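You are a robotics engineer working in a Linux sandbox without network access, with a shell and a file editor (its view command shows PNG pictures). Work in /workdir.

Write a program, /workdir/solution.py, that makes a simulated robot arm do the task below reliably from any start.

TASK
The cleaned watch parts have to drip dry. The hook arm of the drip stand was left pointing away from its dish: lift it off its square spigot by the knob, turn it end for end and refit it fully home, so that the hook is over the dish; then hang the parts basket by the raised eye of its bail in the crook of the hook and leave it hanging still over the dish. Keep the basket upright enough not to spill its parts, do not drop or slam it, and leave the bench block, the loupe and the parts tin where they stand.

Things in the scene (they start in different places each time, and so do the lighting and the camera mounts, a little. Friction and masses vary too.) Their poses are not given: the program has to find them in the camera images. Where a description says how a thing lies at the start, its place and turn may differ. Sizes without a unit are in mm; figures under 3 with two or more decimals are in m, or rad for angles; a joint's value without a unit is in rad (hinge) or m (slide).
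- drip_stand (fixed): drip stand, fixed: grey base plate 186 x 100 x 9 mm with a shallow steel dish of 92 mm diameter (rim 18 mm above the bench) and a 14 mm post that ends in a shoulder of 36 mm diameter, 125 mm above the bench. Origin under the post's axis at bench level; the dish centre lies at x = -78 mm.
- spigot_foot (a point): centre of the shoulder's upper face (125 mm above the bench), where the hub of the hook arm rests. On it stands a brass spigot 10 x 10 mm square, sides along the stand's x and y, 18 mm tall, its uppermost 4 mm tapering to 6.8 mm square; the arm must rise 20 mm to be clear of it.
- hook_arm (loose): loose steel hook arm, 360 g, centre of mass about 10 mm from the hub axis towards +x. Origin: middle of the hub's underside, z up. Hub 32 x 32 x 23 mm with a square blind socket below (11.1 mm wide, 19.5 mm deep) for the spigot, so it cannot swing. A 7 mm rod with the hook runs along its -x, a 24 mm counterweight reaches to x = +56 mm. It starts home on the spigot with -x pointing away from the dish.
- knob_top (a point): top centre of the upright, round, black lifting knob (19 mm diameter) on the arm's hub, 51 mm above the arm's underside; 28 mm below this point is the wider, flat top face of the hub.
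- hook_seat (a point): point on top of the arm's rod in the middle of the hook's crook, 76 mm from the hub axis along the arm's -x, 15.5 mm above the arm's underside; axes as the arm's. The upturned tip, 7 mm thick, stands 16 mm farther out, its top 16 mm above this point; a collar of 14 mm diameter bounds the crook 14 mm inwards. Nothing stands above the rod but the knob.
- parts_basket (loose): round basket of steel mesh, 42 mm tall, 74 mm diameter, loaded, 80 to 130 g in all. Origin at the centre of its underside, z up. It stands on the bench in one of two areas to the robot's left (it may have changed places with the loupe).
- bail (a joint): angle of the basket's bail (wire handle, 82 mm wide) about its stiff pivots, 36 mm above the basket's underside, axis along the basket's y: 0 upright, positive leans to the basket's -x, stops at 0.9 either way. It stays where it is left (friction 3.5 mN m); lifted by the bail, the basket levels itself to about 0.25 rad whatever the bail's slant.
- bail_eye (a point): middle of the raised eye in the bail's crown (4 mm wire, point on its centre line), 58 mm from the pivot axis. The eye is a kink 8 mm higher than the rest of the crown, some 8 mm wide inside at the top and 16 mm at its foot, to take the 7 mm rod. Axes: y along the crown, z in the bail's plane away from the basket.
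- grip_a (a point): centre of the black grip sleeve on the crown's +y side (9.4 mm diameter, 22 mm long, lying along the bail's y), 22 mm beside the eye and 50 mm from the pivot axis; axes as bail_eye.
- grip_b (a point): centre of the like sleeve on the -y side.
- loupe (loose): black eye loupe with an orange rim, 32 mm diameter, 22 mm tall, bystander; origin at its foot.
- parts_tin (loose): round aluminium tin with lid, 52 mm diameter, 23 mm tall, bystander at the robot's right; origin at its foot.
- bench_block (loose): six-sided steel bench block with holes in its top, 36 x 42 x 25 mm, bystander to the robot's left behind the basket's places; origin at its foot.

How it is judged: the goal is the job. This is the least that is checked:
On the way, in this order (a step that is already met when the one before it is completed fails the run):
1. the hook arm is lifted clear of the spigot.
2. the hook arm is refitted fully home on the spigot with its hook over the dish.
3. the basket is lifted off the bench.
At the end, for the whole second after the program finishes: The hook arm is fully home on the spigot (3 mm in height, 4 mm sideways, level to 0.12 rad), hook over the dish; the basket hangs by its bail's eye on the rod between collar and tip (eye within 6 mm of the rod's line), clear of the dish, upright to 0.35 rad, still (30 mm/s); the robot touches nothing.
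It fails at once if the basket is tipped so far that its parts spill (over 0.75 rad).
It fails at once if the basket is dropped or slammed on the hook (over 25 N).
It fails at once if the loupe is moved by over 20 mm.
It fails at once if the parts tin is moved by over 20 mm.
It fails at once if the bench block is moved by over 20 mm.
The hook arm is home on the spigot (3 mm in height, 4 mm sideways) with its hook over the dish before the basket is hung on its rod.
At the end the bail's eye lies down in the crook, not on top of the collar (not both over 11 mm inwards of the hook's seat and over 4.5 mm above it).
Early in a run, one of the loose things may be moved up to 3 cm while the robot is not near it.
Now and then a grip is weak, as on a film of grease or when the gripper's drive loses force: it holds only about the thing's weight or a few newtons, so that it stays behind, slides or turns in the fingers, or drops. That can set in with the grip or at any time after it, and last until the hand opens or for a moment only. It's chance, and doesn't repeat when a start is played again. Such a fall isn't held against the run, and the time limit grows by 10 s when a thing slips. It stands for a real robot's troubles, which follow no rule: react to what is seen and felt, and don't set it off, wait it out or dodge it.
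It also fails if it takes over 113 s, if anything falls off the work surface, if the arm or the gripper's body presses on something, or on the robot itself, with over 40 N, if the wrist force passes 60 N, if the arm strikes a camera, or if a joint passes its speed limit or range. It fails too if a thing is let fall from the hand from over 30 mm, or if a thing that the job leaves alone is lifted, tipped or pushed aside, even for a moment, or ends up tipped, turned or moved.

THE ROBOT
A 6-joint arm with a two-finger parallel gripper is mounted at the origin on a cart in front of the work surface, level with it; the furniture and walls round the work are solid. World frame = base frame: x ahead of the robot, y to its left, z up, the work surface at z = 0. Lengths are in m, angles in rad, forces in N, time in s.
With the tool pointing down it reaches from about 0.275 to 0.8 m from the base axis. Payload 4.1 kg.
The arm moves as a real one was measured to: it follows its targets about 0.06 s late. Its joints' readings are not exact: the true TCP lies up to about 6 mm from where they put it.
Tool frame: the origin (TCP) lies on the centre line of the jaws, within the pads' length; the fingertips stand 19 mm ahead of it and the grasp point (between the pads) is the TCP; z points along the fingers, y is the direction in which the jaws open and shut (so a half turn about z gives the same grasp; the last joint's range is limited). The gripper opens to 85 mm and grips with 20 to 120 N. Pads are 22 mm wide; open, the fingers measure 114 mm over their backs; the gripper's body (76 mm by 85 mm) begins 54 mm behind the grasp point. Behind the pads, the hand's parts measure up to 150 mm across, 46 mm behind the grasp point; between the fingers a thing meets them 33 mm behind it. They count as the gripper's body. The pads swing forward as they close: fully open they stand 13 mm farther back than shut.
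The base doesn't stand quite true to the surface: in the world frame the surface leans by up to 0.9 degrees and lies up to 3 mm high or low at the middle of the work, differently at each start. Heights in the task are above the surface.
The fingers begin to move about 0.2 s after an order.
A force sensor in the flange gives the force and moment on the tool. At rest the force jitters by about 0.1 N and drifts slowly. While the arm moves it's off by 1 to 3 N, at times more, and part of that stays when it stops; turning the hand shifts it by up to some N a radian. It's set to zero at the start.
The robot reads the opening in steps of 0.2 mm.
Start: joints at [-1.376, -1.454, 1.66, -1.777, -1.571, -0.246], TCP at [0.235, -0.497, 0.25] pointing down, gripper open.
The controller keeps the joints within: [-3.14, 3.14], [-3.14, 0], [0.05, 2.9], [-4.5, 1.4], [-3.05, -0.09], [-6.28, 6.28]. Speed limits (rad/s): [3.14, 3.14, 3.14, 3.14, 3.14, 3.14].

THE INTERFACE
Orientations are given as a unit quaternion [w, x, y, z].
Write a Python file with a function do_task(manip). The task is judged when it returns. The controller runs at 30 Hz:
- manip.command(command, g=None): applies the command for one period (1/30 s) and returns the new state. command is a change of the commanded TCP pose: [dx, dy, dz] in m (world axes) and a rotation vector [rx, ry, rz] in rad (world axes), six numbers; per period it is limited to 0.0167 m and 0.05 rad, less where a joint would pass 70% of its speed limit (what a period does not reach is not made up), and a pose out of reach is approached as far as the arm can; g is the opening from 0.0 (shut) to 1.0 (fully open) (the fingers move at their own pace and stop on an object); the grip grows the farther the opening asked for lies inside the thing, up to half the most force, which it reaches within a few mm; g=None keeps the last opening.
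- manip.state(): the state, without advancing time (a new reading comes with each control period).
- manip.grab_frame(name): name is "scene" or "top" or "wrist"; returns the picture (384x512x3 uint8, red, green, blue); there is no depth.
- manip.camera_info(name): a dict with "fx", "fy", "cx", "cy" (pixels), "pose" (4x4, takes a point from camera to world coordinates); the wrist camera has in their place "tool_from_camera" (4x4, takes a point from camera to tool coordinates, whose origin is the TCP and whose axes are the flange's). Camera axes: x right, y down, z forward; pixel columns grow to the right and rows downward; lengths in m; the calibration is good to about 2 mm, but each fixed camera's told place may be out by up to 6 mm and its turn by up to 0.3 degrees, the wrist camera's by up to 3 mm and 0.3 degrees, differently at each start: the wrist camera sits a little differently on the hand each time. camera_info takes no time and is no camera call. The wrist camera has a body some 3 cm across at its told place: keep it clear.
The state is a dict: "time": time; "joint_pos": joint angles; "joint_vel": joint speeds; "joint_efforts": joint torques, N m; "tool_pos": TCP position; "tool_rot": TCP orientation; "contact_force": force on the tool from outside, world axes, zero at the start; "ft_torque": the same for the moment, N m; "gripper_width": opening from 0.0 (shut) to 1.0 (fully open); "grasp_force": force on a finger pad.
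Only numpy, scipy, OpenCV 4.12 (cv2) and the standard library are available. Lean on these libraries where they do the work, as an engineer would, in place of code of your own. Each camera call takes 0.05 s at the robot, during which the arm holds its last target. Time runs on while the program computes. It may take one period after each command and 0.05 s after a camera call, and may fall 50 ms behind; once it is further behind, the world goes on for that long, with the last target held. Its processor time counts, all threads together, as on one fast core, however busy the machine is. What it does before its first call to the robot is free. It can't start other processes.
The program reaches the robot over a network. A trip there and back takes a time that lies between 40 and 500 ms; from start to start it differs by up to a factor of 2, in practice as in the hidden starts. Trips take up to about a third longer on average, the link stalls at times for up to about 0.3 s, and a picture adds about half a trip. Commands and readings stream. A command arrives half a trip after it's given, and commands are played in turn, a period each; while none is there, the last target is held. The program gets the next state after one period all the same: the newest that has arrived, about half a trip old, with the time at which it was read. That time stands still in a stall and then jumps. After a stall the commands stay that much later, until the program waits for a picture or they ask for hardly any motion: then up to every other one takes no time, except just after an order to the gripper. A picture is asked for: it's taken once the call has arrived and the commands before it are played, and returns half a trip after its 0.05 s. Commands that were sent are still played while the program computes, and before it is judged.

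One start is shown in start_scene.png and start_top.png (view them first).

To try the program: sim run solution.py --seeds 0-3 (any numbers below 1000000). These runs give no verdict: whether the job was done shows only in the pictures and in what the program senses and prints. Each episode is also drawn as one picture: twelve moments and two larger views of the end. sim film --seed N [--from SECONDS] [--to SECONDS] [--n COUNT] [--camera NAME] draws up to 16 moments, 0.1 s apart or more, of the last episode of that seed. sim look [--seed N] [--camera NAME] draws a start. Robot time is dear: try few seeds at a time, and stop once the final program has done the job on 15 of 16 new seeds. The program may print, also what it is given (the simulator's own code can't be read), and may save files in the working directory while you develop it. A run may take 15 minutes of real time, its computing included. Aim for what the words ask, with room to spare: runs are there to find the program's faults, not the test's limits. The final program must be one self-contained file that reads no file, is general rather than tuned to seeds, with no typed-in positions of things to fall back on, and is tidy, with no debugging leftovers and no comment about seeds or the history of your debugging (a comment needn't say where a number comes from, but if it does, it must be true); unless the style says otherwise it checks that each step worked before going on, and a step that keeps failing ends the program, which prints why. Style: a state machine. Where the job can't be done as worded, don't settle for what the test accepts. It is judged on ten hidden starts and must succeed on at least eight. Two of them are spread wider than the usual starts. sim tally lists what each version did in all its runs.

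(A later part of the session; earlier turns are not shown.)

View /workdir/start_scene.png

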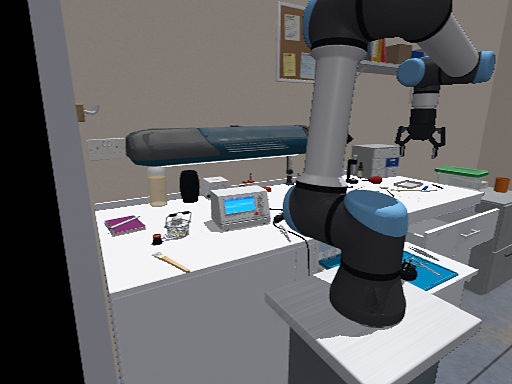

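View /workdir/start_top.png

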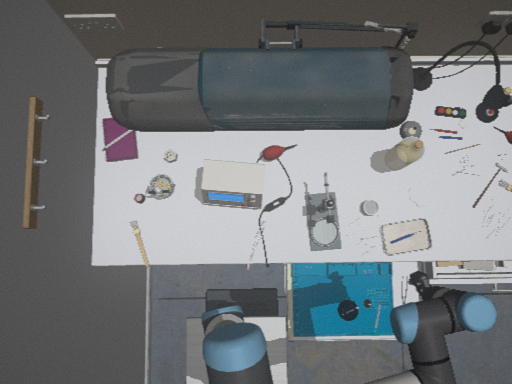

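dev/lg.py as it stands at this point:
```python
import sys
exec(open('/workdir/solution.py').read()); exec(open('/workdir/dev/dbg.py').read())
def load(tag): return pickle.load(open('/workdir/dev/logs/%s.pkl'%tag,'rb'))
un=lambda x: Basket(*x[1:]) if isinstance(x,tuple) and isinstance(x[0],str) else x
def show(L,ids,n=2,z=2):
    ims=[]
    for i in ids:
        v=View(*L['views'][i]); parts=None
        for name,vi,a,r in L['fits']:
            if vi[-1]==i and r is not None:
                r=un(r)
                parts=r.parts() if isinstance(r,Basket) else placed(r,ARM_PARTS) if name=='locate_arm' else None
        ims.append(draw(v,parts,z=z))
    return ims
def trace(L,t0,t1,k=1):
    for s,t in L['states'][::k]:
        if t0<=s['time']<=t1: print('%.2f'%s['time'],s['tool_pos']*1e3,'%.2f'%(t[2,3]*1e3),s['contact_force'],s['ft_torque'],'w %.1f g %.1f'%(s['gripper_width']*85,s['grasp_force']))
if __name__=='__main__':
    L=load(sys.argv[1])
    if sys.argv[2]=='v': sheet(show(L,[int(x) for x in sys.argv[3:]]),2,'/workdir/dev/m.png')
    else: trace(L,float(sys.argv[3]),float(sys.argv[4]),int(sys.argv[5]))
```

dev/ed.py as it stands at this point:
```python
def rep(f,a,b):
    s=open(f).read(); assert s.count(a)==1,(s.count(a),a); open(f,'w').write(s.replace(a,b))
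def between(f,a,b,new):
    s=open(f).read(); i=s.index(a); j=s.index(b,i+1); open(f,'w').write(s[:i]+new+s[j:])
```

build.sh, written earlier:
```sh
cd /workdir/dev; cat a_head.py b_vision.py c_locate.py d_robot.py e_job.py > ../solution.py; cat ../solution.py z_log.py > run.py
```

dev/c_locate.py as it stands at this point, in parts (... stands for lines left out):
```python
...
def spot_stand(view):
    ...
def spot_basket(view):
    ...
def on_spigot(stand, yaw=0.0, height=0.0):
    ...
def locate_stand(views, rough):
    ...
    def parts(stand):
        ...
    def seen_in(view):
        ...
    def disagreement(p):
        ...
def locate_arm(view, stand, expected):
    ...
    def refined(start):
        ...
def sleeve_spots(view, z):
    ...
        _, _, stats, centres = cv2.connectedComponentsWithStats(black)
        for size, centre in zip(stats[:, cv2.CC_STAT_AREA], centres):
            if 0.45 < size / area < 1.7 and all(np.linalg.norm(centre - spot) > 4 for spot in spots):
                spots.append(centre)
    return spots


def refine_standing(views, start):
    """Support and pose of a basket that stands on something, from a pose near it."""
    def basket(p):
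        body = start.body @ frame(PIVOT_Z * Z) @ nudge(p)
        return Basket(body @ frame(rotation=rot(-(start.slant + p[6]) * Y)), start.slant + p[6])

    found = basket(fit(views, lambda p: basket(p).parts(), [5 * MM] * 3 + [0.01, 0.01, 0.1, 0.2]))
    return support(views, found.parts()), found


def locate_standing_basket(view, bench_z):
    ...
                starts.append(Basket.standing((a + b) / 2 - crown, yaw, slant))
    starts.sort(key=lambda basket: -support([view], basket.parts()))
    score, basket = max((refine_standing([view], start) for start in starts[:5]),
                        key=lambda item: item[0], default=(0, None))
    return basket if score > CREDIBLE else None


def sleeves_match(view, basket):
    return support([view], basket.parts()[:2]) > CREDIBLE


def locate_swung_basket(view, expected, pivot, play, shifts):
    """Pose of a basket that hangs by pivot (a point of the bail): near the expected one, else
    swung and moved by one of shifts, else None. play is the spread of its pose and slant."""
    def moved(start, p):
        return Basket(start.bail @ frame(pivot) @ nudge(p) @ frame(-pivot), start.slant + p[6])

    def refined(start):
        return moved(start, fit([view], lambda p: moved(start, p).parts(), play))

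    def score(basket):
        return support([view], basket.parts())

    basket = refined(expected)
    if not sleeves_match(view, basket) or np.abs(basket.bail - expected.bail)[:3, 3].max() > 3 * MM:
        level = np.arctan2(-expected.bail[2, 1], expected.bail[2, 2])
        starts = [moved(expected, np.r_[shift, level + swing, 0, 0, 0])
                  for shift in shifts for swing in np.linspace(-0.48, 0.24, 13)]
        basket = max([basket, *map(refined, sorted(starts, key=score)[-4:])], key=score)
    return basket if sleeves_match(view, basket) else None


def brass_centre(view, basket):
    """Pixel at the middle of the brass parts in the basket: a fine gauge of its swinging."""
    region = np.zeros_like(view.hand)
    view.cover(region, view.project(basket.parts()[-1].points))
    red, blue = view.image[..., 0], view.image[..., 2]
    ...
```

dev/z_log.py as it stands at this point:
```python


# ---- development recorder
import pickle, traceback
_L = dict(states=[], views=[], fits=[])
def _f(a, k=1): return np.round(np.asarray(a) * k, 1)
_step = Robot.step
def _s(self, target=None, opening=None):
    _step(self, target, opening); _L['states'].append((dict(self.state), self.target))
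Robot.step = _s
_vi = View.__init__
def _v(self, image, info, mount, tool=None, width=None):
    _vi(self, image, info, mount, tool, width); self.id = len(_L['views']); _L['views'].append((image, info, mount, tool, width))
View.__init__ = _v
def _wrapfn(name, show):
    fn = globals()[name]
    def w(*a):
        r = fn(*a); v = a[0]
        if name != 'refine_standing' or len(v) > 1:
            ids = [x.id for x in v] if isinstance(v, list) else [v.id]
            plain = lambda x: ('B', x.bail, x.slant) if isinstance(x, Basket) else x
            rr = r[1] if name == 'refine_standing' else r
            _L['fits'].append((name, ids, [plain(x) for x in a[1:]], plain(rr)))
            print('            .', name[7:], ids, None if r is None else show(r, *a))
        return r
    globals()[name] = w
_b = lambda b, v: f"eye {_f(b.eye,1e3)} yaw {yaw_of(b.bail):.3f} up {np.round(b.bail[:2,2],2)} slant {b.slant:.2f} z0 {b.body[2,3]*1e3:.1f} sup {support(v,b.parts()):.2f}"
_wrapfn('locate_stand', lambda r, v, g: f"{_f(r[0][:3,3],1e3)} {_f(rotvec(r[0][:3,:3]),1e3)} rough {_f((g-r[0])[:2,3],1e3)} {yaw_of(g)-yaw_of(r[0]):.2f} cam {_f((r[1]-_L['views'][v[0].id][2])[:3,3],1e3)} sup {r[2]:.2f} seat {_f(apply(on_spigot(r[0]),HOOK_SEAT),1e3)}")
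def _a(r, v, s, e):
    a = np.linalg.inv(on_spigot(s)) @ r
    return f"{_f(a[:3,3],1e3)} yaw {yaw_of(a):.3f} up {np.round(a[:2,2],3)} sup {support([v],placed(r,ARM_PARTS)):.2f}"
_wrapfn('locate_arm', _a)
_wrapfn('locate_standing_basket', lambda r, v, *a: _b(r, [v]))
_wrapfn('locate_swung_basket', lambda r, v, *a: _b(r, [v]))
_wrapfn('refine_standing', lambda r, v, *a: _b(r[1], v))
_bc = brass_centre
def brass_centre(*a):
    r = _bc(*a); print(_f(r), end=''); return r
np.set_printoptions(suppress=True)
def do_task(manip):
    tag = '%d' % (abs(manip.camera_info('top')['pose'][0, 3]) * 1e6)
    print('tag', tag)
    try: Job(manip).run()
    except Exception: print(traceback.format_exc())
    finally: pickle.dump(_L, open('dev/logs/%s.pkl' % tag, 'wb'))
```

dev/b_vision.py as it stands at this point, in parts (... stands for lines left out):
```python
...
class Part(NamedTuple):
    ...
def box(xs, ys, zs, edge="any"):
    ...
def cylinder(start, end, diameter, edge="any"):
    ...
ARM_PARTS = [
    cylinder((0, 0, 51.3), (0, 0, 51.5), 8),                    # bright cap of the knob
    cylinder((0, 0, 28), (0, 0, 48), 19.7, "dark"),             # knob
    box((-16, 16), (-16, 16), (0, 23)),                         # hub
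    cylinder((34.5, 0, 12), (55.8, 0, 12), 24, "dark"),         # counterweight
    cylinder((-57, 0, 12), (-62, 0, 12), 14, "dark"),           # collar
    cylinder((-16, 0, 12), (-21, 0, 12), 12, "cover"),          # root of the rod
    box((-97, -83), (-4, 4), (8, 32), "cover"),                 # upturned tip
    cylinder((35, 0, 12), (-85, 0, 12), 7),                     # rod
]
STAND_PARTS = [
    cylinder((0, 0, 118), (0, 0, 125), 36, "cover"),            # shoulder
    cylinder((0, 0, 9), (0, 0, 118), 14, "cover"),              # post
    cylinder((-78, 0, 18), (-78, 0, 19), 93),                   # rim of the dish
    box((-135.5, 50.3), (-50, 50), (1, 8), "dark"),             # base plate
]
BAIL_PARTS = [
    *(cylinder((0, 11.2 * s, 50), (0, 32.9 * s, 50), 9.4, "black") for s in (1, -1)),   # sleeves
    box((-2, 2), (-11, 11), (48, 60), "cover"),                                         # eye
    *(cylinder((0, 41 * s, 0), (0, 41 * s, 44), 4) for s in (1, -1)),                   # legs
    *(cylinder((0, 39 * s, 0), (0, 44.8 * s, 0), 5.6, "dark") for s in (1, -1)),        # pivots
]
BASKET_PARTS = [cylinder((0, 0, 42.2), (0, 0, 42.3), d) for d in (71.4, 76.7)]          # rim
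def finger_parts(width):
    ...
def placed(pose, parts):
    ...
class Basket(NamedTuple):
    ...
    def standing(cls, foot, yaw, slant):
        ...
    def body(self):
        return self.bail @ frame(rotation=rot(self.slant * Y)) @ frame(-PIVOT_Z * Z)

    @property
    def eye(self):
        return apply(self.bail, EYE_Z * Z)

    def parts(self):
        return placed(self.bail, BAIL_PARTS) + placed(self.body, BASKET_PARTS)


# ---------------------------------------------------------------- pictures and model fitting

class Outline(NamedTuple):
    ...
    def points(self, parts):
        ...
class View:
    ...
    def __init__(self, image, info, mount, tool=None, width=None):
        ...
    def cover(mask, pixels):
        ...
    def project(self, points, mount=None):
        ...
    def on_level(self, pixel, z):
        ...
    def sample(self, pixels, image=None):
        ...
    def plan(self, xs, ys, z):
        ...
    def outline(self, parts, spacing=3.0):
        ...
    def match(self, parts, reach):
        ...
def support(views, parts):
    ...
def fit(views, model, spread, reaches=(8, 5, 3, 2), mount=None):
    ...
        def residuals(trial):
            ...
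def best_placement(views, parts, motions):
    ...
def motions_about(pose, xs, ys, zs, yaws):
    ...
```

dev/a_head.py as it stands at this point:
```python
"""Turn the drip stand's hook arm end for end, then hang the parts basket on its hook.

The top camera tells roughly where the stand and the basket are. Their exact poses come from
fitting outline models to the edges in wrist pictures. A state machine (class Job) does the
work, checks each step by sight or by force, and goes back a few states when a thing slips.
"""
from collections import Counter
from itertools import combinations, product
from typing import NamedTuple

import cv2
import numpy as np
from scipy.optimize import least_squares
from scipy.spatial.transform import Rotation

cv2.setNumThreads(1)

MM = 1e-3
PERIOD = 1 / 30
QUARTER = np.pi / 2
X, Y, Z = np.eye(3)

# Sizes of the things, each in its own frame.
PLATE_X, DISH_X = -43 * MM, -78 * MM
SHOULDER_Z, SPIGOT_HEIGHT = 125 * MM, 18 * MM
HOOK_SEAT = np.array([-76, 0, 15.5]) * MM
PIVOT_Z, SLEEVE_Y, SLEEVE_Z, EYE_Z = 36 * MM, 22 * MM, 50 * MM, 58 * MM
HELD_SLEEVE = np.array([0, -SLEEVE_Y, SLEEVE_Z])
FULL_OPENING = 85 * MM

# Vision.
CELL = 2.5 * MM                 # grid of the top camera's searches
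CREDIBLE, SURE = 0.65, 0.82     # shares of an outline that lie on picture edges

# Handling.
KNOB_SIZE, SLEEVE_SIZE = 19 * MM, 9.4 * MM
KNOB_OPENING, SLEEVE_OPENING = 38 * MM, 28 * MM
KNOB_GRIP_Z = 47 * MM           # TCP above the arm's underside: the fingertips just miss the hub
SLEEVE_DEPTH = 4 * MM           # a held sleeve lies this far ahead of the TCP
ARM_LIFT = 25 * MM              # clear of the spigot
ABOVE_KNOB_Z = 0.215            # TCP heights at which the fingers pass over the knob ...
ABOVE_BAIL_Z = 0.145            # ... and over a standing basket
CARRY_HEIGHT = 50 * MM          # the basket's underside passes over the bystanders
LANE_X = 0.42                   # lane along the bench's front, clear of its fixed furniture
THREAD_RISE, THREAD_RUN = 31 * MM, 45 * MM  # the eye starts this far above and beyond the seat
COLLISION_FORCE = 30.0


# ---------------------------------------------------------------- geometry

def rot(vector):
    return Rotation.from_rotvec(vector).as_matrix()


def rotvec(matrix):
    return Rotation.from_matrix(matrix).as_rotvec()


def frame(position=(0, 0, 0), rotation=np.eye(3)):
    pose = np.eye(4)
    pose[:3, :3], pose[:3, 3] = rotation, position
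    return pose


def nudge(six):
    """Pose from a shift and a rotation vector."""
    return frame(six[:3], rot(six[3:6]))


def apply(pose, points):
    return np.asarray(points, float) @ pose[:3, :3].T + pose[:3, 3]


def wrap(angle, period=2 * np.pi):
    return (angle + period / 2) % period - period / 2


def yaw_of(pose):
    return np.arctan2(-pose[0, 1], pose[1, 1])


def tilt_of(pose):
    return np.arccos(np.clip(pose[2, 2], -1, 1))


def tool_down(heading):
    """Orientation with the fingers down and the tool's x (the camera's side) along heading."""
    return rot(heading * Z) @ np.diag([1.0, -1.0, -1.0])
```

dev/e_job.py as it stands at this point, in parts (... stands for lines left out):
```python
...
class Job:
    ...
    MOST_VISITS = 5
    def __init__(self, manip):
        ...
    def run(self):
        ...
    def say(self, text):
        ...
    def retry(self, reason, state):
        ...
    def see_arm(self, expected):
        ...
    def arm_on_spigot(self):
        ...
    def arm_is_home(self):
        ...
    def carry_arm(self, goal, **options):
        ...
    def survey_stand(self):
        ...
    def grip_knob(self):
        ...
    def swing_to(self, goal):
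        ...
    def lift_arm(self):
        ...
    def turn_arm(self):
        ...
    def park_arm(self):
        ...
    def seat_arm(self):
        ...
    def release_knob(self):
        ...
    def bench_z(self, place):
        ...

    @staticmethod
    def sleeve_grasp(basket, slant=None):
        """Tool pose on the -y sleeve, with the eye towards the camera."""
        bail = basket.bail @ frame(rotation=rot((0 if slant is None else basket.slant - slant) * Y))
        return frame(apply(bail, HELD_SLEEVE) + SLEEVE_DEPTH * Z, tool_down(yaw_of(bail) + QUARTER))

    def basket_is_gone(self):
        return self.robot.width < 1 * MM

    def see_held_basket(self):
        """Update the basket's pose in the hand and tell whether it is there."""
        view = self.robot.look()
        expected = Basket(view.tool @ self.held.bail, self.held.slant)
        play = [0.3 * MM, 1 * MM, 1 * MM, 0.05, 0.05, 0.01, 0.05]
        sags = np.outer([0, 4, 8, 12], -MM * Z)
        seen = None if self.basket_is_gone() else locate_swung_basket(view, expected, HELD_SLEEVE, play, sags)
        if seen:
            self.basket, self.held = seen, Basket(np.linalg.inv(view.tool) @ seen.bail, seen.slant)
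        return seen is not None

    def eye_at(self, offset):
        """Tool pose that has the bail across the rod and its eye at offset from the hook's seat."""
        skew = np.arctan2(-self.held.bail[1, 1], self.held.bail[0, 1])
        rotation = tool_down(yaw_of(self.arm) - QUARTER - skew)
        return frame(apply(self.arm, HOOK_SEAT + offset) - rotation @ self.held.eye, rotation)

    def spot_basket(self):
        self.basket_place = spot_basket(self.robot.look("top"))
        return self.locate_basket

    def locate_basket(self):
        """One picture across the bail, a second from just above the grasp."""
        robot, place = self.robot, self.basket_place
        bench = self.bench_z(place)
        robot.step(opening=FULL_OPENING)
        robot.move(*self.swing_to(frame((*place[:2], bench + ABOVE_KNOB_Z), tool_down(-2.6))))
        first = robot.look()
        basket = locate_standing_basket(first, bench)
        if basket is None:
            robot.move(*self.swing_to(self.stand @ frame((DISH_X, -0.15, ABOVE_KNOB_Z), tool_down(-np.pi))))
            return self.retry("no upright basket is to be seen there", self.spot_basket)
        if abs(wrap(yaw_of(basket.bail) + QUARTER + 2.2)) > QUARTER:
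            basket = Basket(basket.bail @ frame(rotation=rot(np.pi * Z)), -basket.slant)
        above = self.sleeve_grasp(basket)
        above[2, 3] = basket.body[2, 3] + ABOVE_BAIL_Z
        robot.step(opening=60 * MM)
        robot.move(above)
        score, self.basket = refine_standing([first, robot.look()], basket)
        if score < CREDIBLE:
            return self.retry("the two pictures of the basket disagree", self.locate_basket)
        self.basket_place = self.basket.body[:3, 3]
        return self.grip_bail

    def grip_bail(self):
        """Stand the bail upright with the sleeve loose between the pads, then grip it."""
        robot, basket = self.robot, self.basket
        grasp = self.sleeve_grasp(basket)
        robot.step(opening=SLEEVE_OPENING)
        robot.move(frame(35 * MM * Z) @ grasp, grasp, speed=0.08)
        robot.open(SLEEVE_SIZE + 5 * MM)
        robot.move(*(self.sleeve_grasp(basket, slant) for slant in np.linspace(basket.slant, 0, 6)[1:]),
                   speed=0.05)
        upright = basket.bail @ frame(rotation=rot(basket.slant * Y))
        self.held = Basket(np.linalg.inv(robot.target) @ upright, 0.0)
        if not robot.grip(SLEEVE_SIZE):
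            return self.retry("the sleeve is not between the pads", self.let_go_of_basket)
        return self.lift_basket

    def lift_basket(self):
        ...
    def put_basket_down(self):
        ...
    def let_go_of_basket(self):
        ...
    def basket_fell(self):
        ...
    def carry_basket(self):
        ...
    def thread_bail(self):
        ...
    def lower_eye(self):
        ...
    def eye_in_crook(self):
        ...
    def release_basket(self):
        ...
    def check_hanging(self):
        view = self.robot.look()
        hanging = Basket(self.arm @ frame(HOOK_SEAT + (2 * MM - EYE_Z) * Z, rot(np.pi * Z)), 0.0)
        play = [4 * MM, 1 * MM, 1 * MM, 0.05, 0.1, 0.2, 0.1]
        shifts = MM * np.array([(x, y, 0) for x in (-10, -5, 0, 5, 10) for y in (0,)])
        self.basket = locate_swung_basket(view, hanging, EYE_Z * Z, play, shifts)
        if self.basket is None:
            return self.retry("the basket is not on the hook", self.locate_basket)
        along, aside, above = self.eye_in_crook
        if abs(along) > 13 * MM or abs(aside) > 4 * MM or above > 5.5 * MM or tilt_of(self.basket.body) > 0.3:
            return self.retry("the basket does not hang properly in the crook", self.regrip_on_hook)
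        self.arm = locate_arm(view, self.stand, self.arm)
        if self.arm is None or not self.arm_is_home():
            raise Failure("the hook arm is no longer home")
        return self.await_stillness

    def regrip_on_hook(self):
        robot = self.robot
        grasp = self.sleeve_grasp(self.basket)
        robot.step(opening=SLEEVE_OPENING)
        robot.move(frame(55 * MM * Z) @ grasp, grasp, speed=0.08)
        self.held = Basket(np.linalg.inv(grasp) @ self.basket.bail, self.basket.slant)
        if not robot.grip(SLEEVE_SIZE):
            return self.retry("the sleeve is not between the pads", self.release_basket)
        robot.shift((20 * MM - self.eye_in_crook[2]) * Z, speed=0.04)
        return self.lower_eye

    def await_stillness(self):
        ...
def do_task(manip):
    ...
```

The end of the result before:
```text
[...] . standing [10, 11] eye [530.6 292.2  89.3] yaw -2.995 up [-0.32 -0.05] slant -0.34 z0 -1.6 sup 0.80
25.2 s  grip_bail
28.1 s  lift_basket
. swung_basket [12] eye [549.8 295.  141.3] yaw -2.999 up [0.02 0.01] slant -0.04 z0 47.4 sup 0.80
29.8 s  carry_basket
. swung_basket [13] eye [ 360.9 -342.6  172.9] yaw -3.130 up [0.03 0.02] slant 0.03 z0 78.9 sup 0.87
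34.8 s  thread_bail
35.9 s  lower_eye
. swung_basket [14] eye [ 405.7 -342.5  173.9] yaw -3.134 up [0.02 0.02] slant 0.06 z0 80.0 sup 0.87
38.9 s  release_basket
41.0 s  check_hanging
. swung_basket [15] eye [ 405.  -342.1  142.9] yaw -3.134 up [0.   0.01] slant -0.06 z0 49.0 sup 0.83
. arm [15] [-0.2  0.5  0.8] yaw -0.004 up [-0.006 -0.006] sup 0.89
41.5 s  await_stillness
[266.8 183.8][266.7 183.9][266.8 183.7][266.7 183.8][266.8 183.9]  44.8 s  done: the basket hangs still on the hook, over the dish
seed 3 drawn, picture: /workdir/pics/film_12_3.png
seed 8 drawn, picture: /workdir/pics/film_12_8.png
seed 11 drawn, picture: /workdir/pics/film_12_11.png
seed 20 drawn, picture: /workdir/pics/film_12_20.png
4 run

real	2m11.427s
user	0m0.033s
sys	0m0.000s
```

```bash
cd /workdir; python3 dev/lg.py 349433 v 10 11 12 13 14 15; sim film --seed 11 --from 26 --to 35 --n 12 --camera scene
```

View /workdir/dev/m.png

```text
picture: /workdir/pics/part_1_11.png
```

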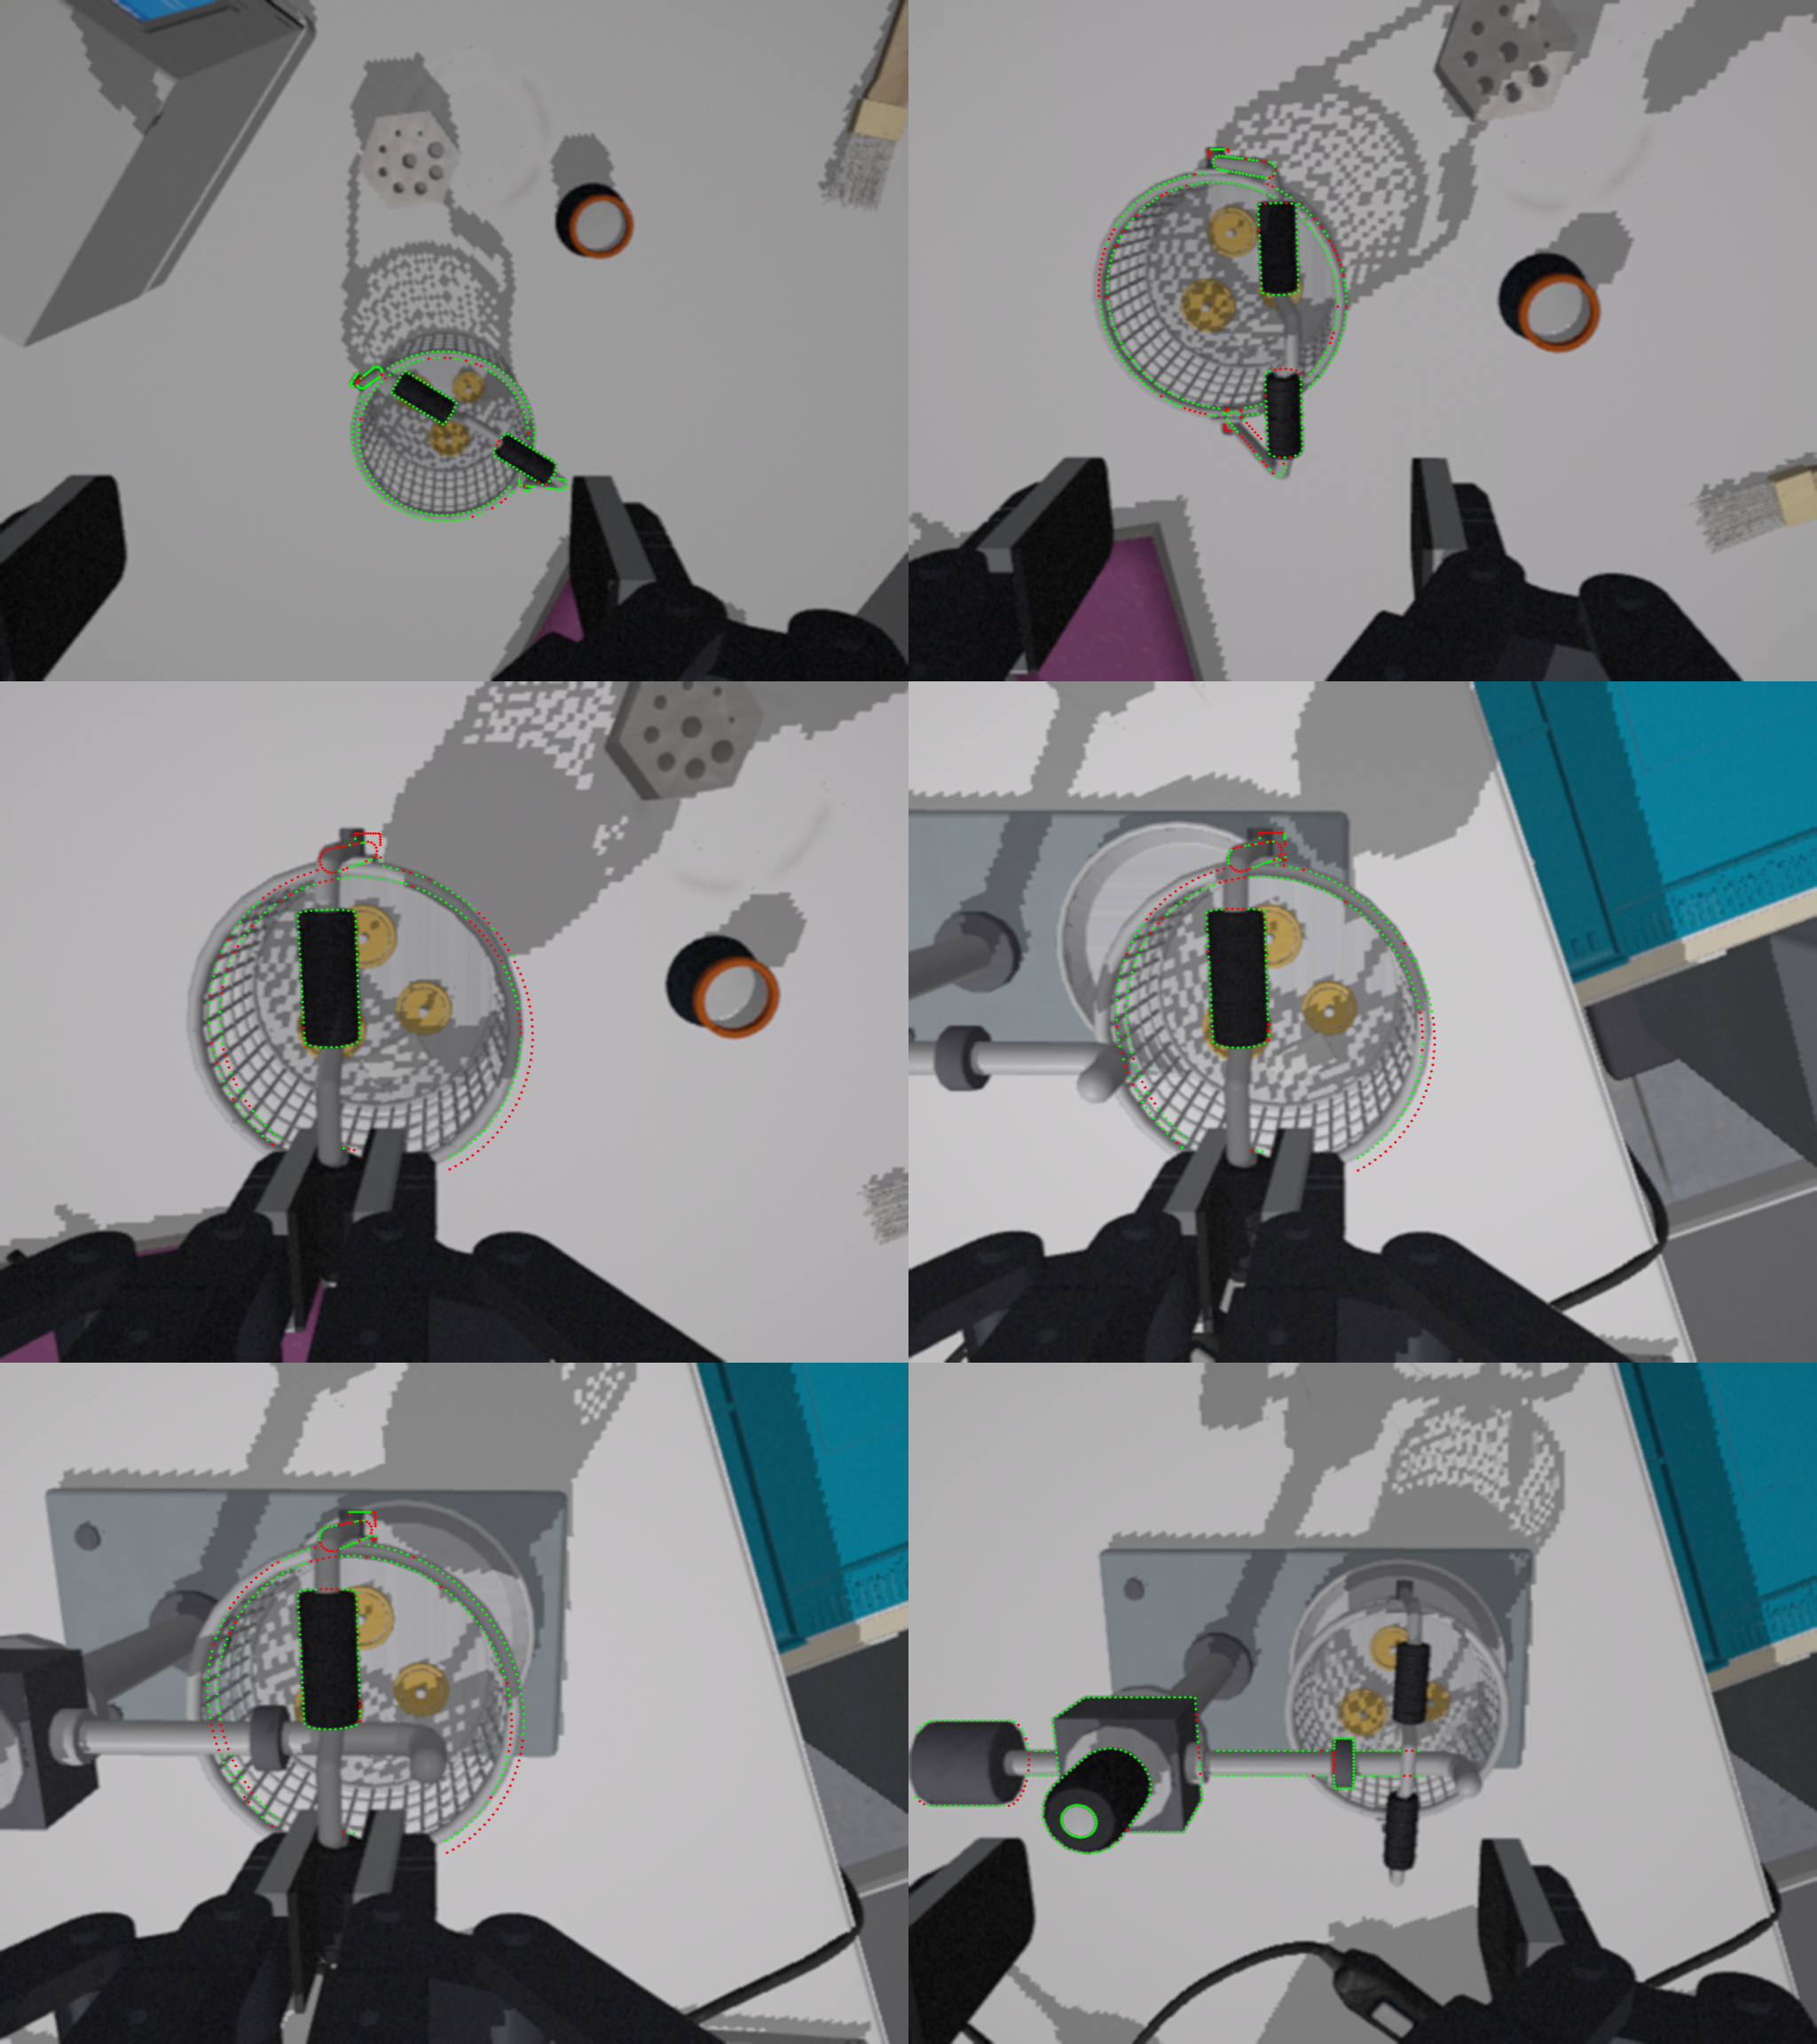

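```bash
cd /workdir/dev; python3 - <<'E'
from ed import *
between('c_locate.py',"def locate_swung_basket","def brass_centre",'''def locate_swung_basket(view, expected, pivot, play, shifts):
    """Pose of a basket that hangs by pivot (a point of the bail): near the expected one, else
    swung and moved by one of shifts, else None. play is the spread of its pose about the pivot."""
    def score(basket):
        return support([view], basket.parts())

    def refined(start, reaches=(8, 5, 3, 2)):
        return start.moved(pivot, fit([view], lambda p: start.moved(pivot, p).parts(), play, reaches))

    basket = refined(expected)
    if not sleeves_match(view, basket) or abs(basket.swing - expected.swing) > 0.05:
        starts = [expected.moved(pivot, np.r_[shift, (swing - expected.swing) * X])
                  for shift in shifts for swing in np.linspace(-0.48, 0.24, 13)]
        basket = max([basket, *map(refined, sorted(starts, key=score)[-4:])], key=score)
    # The sleeves do not show a roll about their own axis, and the mesh offers many false edges.
    starts = [basket.moved(HELD_SLEEVE, np.r_[0, 0, 0, roll * Y]) for roll in np.linspace(-0.2, 0.2, 31)]
    basket = max((refined(start, (3, 2, 2)) for start in sorted(starts, key=score)[-5:]), key=score)
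    return basket if sleeves_match(view, basket) else None


''')
between('c_locate.py',"def refine_standing","def sleeves_match",'''def locate_standing_basket(view, levels):
    """Find a basket standing at about one of the levels by its pair of sleeves; the rim tells
    how the bail slants. None if there is none."""
    def score(basket):
        return support([view], basket.parts())

    def refined(start):
        def basket(p):
            pivots, slant = start.body @ frame(PIVOT_Z * Z) @ nudge(p), start.slant + p[6]
            return Basket(pivots @ frame(rotation=rot(-slant * Y)), slant)

        return basket(fit([view], lambda p: basket(p).parts(), [5 * MM] * 3 + [0.01, 0.01, 0.1, 0.2]))

    found = []
    for level in levels:
        starts = []
        for pair in combinations(sleeve_spots(view, level + PIVOT_Z + 0.85 * SLEEVE_Z), 2):
            for slant in np.linspace(-0.92, 0.92, 47):
                a, b = (view.on_level(spot, level + PIVOT_Z + SLEEVE_Z * np.cos(slant)) for spot in pair)
                if abs(np.linalg.norm(a - b) - 2 * SLEEVE_Y) < 7 * MM:
                    yaw = np.arctan2(b[0] - a[0], a[1] - b[1])
                    crown = apply(Basket.standing(np.zeros(3), yaw, slant).bail, SLEEVE_Z * Z)
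                    starts.append(Basket.standing((a + b) / 2 - crown, yaw, slant))
        found += map(refined, sorted(starts, key=score)[-6:])
        if any(score(basket) > SURE for basket in found):
            break
    basket = max(found, key=score, default=None)
    return basket if basket and score(basket) > CREDIBLE else None


''')
rep('b_vision.py','''    def parts(self):
''','''    @property
    def swing(self):
        """Turn of the bail within its own plane, away from upright."""
        return np.arctan2(self.bail[2, 1], self.bail[2, 2])

    def moved(self, pivot, six):
        """The bail nudged about one of its points; the body does not follow a roll."""
        return Basket(self.bail @ frame(pivot) @ nudge(six) @ frame(-pivot), self.slant - six[4])

    def seen_from(self, pose):
        return Basket(np.linalg.inv(pose) @ self.bail, self.slant)

    def parts(self):
''')
rep('a_head.py',"THREAD_RISE, THREAD_RUN","LAMP_X = 0.60                   # an upright hand beyond this comes near the bench lamp\nTHREAD_RISE, THREAD_RUN")
rep('a_head.py',"FULL_OPENING = 85","BASKET_CENTRE_Z = 16 * MM       # about the height of the loaded basket's centre of mass\nFULL_OPENING = 85")
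between('e_job.py','''        """Tool pose on the -y sleeve''',"    def basket_is_gone",'''        """Tool pose on the -y sleeve, with the eye towards the camera. Far back on the bench the
        hand leans away from the lamp."""
        bail = basket.bail @ frame(rotation=rot((0 if slant is None else basket.slant - slant) * Y))
        lean = np.clip((bail[0, 3] - LAMP_X) / 0.17, 0, 0.35) * bail[1, 1]
        rotation = tool_down(yaw_of(bail) + QUARTER) @ rot(-lean * X)
        return frame(apply(bail, HELD_SLEEVE), rotation) @ frame(-SLEEVE_DEPTH * Z)

''')
rep('e_job.py',"0.05, 0.05, 0.01, 0.05]","0.05, 0.05, 0.01]")
rep('e_job.py',"0.05, 0.1, 0.2, 0.1]","0.05, 0.1, 0.2]")
rep('e_job.py',"Basket(np.linalg.inv(view.tool) @ seen.bail, seen.slant)","seen.seen_from(view.tool)")
rep('e_job.py',"Basket(np.linalg.inv(grasp) @ self.basket.bail, self.basket.slant)","self.basket.seen_from(grasp)")
rep('e_job.py','''        upright = basket.bail @ frame(rotation=rot(basket.slant * Y))
        self.held = Basket(np.linalg.inv(robot.target) @ upright, 0.0)
''','''        self.held = Basket(basket.body @ frame(PIVOT_Z * Z), 0.0).seen_from(robot.target)
''')
between('e_job.py','''        """Tool pose that has the bail across''',"        return frame(apply(self.arm, HOOK",'''        """Tool pose that has the eye at offset from the hook's seat, the bail across the rod, and
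        the basket plumb under the eye so that it will not swing when let go."""
        skew = np.arctan2(-self.held.bail[1, 1], self.held.bail[0, 1])
        plumb = apply(self.held.body, BASKET_CENTRE_Z * Z) - self.held.eye
        rotation = tool_down(yaw_of(self.arm) - QUARTER - skew) @ rot(np.arctan2(plumb[1], plumb[2]) * X)
''')
between('e_job.py',"    def locate_basket","    def grip_bail",'''    def see_standing_basket(self, levels):
        """Update the basket's pose, its bail's y pointing to the side the camera is to be on."""
        seen = locate_standing_basket(self.robot.look(), levels)
        if seen:
            if seen.bail[:2, 1] @ CAMERA_SIDE < 0:
                seen = Basket(seen.bail @ frame(rotation=rot(np.pi * Z)), -seen.slant)
            self.basket, self.basket_place = seen, seen.body[:3, 3]
        return seen is not None

    def locate_basket(self):
        """One picture from high up, a second from just above the grasp."""
        robot, (x, y, _) = self.robot, self.basket_place
        bench = self.bench_z(self.basket_place)
        robot.step(opening=FULL_OPENING)
        robot.move(*self.swing_to(frame((min(x, LAMP_X - 0.02), y, bench + ABOVE_KNOB_Z), tool_down(-2.6))))
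        if not self.see_standing_basket(bench + np.array([0, 8, -8, 16]) * MM):
            robot.move(*self.swing_to(self.stand @ frame((DISH_X, -0.1, ABOVE_KNOB_Z), tool_down(-np.pi))))
            return self.retry("no upright basket is to be seen there", self.spot_basket)
        above = self.sleeve_grasp(self.basket)
        above[2, 3] = self.basket_place[2] + ABOVE_BAIL_Z
        robot.step(opening=60 * MM)
        robot.move(*self.swing_to(above))
        if not self.see_standing_basket([self.basket_place[2]]):
            self.say("  going by the first picture of the basket alone")
        return self.grip_bail

''')
rep('a_head.py',"THREAD_RISE, THREAD_RUN","CAMERA_SIDE = (-0.6, -0.8)      # on the bail, the camera is kept from the lamp and faces the stand\nTHREAD_RISE, THREAD_RUN")
rep('z_log.py',"_wrapfn('refine_standing', lambda r, v, *a: _b(r[1], v))\n","")
E
sh build.sh; cat > t5.py <<'E'
from lg import *
import glob,os
ims=[]
for f in sorted(glob.glob('logs/*.pkl')):
    L=load(os.path.basename(f)[:-4]); print(f); held=None
    for n,vi,a,r in L['fits']:
        v=View(*L['views'][vi[-1]]); t=time.time()
        if n in('locate_standing_basket','refine_standing'): b=locate_standing_basket(v,[un(r).body[2,3]])
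        elif n=='locate_swung_basket':
            e=un(a[0])
            if held and a[1][1]!=0: e=Basket(v.tool@held.bail,held.slant)
            b=locate_swung_basket(v,e,a[1],a[2][:6],a[3]); held=b.seen_from(v.tool)
            if vi[0] in(14,15): ims.append(draw(v,b.parts())[130:580,290:770])
        else: continue
        print(' ',vi[-1],b.eye*1e3,'roll %.3f swing %.3f slant %.2f z0 %.1f sup %.2f sl %.2f t %.2f'%(b.bail[2,0],b.swing,b.slant,b.body[2,3]*1e3,support([v],b.parts()),support([v],b.parts()[:2]),time.time()-t))
sheet(ims[:16],4)
E
OPENBLAS_NUM_THREADS=1 python3 t5.py
```

View /workdir/dev/m.png

```text
logs/349433.pkl
  10 [602.53 234.2   81.65] roll -0.469 swing 0.002 slant -0.49 z0 -5.6 sup 0.94 sl 0.95 t 0.28
  11 [603.47 233.88  81.47] roll -0.454 swing 0.009 slant -0.49 z0 -6.2 sup 0.85 sl 0.96 t 0.29
  12 [630.58 231.98 138.  ] roll -0.060 swing -0.000 slant -0.09 z0 44.1 sup 0.88 sl 0.90 t 0.21
  13 [ 407.62 -274.52  168.57] roll -0.050 swing 0.014 slant -0.08 z0 74.7 sup 0.84 sl 0.86 t 0.19
  14 [ 450.2  -290.25  167.52] roll -0.063 swing -0.000 slant -0.09 z0 73.6 sup 0.85 sl 0.86 t 0.18
  15 [ 449.57 -290.11  137.3 ] roll -0.033 swing -0.011 slant -0.03 z0 43.3 sup 0.91 sl 0.91 t 0.18
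logs/360181.pkl
  10 [512.98 190.71  86.54] roll -0.509 swing -0.001 slant -0.53 z0 0.6 sup 0.89 sl 0.96 t 0.31
  11 [514.33 191.01  84.86] roll 0.469 swing 0.040 slant 0.49 z0 -2.3 sup 0.81 sl 0.96 t 0.40
  12 [541.65 194.66 142.57] roll -0.085 swing -0.002 slant -0.07 z0 48.8 sup 0.80 sl 0.94 t 0.17
  13 [ 415.17 -279.51  166.89] roll -0.085 swing -0.001 slant -0.07 z0 73.1 sup 0.81 sl 0.90 t 0.17
  14 [ 460.14 -277.11  167.34] roll -0.085 swing -0.003 slant -0.07 z0 73.6 sup 0.80 sl 0.92 t 0.18
  15 [ 459.77 -276.81  138.04] roll -0.075 swing -0.003 slant -0.06 z0 44.2 sup 0.82 sl 0.94 t 0.17
logs/362636.pkl
  10 [496.33 392.78  89.67] roll -0.513 swing -0.012 slant -0.54 z0 3.9 sup 0.94 sl 0.96 t 0.28
  11 [497.24 393.16  88.76] roll -0.516 swing -0.013 slant -0.55 z0 3.1 sup 0.92 sl 0.93 t 0.50
  12 [525.7  394.21 146.66] roll -0.081 swing -0.009 slant -0.08 z0 52.8 sup 0.92 sl 0.93 t 0.19
  13 [ 455.45 -270.11  168.18] roll -0.081 swing -0.009 slant -0.08 z0 74.4 sup 0.90 sl 0.93 t 0.17
  14 [ 498.06 -284.34  168.55] roll -0.081 swing -0.010 slant -0.08 z0 74.8 sup 0.90 sl 0.93 t 0.18
  15 [ 497.91 -284.    137.22] roll -0.023 swing -0.025 slant -0.03 z0 43.3 sup 0.90 sl 0.90 t 0.18
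logs/363219.pkl
  10 [406.84 247.18  86.9 ] roll 0.480 swing -0.004 slant 0.51 z0 0.0 sup 0.98 sl 0.99 t 0.34
  11 [407.46 247.44  86.56] roll -0.478 swing 0.002 slant -0.50 z0 -0.4 sup 0.94 sl 0.95 t 0.29
  12 [434.09 244.76 142.74] roll -0.097 swing 0.004 slant -0.11 z0 49.0 sup 0.93 sl 0.93 t 0.18
  13 [ 386.8  -379.51  172.69] roll -0.096 swing 0.003 slant -0.11 z0 79.0 sup 0.89 sl 0.92 t 0.16
  14 [ 430.96 -370.05  171.52] roll -0.097 swing 0.003 slant -0.11 z0 77.8 sup 0.88 sl 0.93 t 0.16
  15 [ 430.26 -369.93  142.32] roll -0.079 swing 0.004 slant -0.09 z0 48.5 sup 0.90 sl 0.89 t 0.17
logs/373922.pkl
  10 [530.56 291.83  87.88] roll 0.327 swing 0.010 slant 0.34 z0 -2.9 sup 0.88 sl 0.94 t 0.34
  11 [531.16 292.94  87.81] roll -0.289 swing -0.003 slant -0.30 z0 -3.7 sup 0.81 sl 0.91 t 0.35
  12 [549.8  295.13 140.98] roll 0.030 swing 0.015 slant 0.02 z0 47.0 sup 0.86 sl 0.85 t 0.18
  13 [ 360.75 -342.69  173.13] roll 0.025 swing 0.016 slant 0.01 z0 79.2 sup 0.86 sl 0.83 t 0.16
  14 [ 405.72 -342.46  173.85] roll 0.027 swing 0.018 slant 0.01 z0 79.9 sup 0.86 sl 0.89 t 0.17
  15 [ 405.04 -342.26  143.68] roll 0.005 swing 0.017 slant 0.01 z0 49.7 sup 0.88 sl 0.89 t 0.19
logs/380797.pkl
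  10 [546.65 224.35  93.01] roll -0.464 swing -0.005 slant -0.48 z0 5.6 sup 0.91 sl 0.96 t 0.33
  11 [547.39 224.65  92.6 ] roll -0.463 swing -0.007 slant -0.48 z0 5.2 sup 0.86 sl 0.97 t 0.35
  12 [571.07 213.27 148.3 ] roll -0.015 swing -0.004 slant -0.01 z0 54.3 sup 0.77 sl 0.90 t 0.17
  13 [ 443.   -271.95  172.3 ] roll -0.016 swing -0.005 slant -0.02 z0 78.3 sup 0.71 sl 0.90 t 0.17
  14 [ 484.99 -288.2   172.14] roll -0.017 swing -0.006 slant -0.02 z0 78.2 sup 0.69 sl 0.90 t 0.17
  15 [ 484.68 -287.84  141.76] roll -0.005 swing -0.017 slant -0.01 z0 47.8 sup 0.77 sl 0.91 t 0.17
logs/397912.pkl
  10 [453.03 218.88  88.14] roll -0.415 swing -0.003 slant -0.43 z0 -0.6 sup 0.92 sl 0.95 t 0.27
  11 [453.35 219.21  88.01] roll 0.416 swing 0.004 slant 0.44 z0 -0.7 sup 0.94 sl 0.97 t 0.38
  12 [474.95 229.88 143.17] roll -0.024 swing -0.003 slant -0.04 z0 49.2 sup 0.86 sl 0.90 t 0.18
  13 [ 472.   -306.68  172.19] roll -0.025 swing -0.007 slant -0.04 z0 78.2 sup 0.91 sl 0.96 t 0.19
  14 [ 514.56 -291.89  171.58] roll -0.027 swing -0.008 slant -0.04 z0 77.6 sup 0.92 sl 0.96 t 0.17
  15 [ 513.5  -291.85  141.48] roll -0.003 swing -0.011 slant -0.02 z0 47.5 sup 0.90 sl 0.93 t 0.16
```

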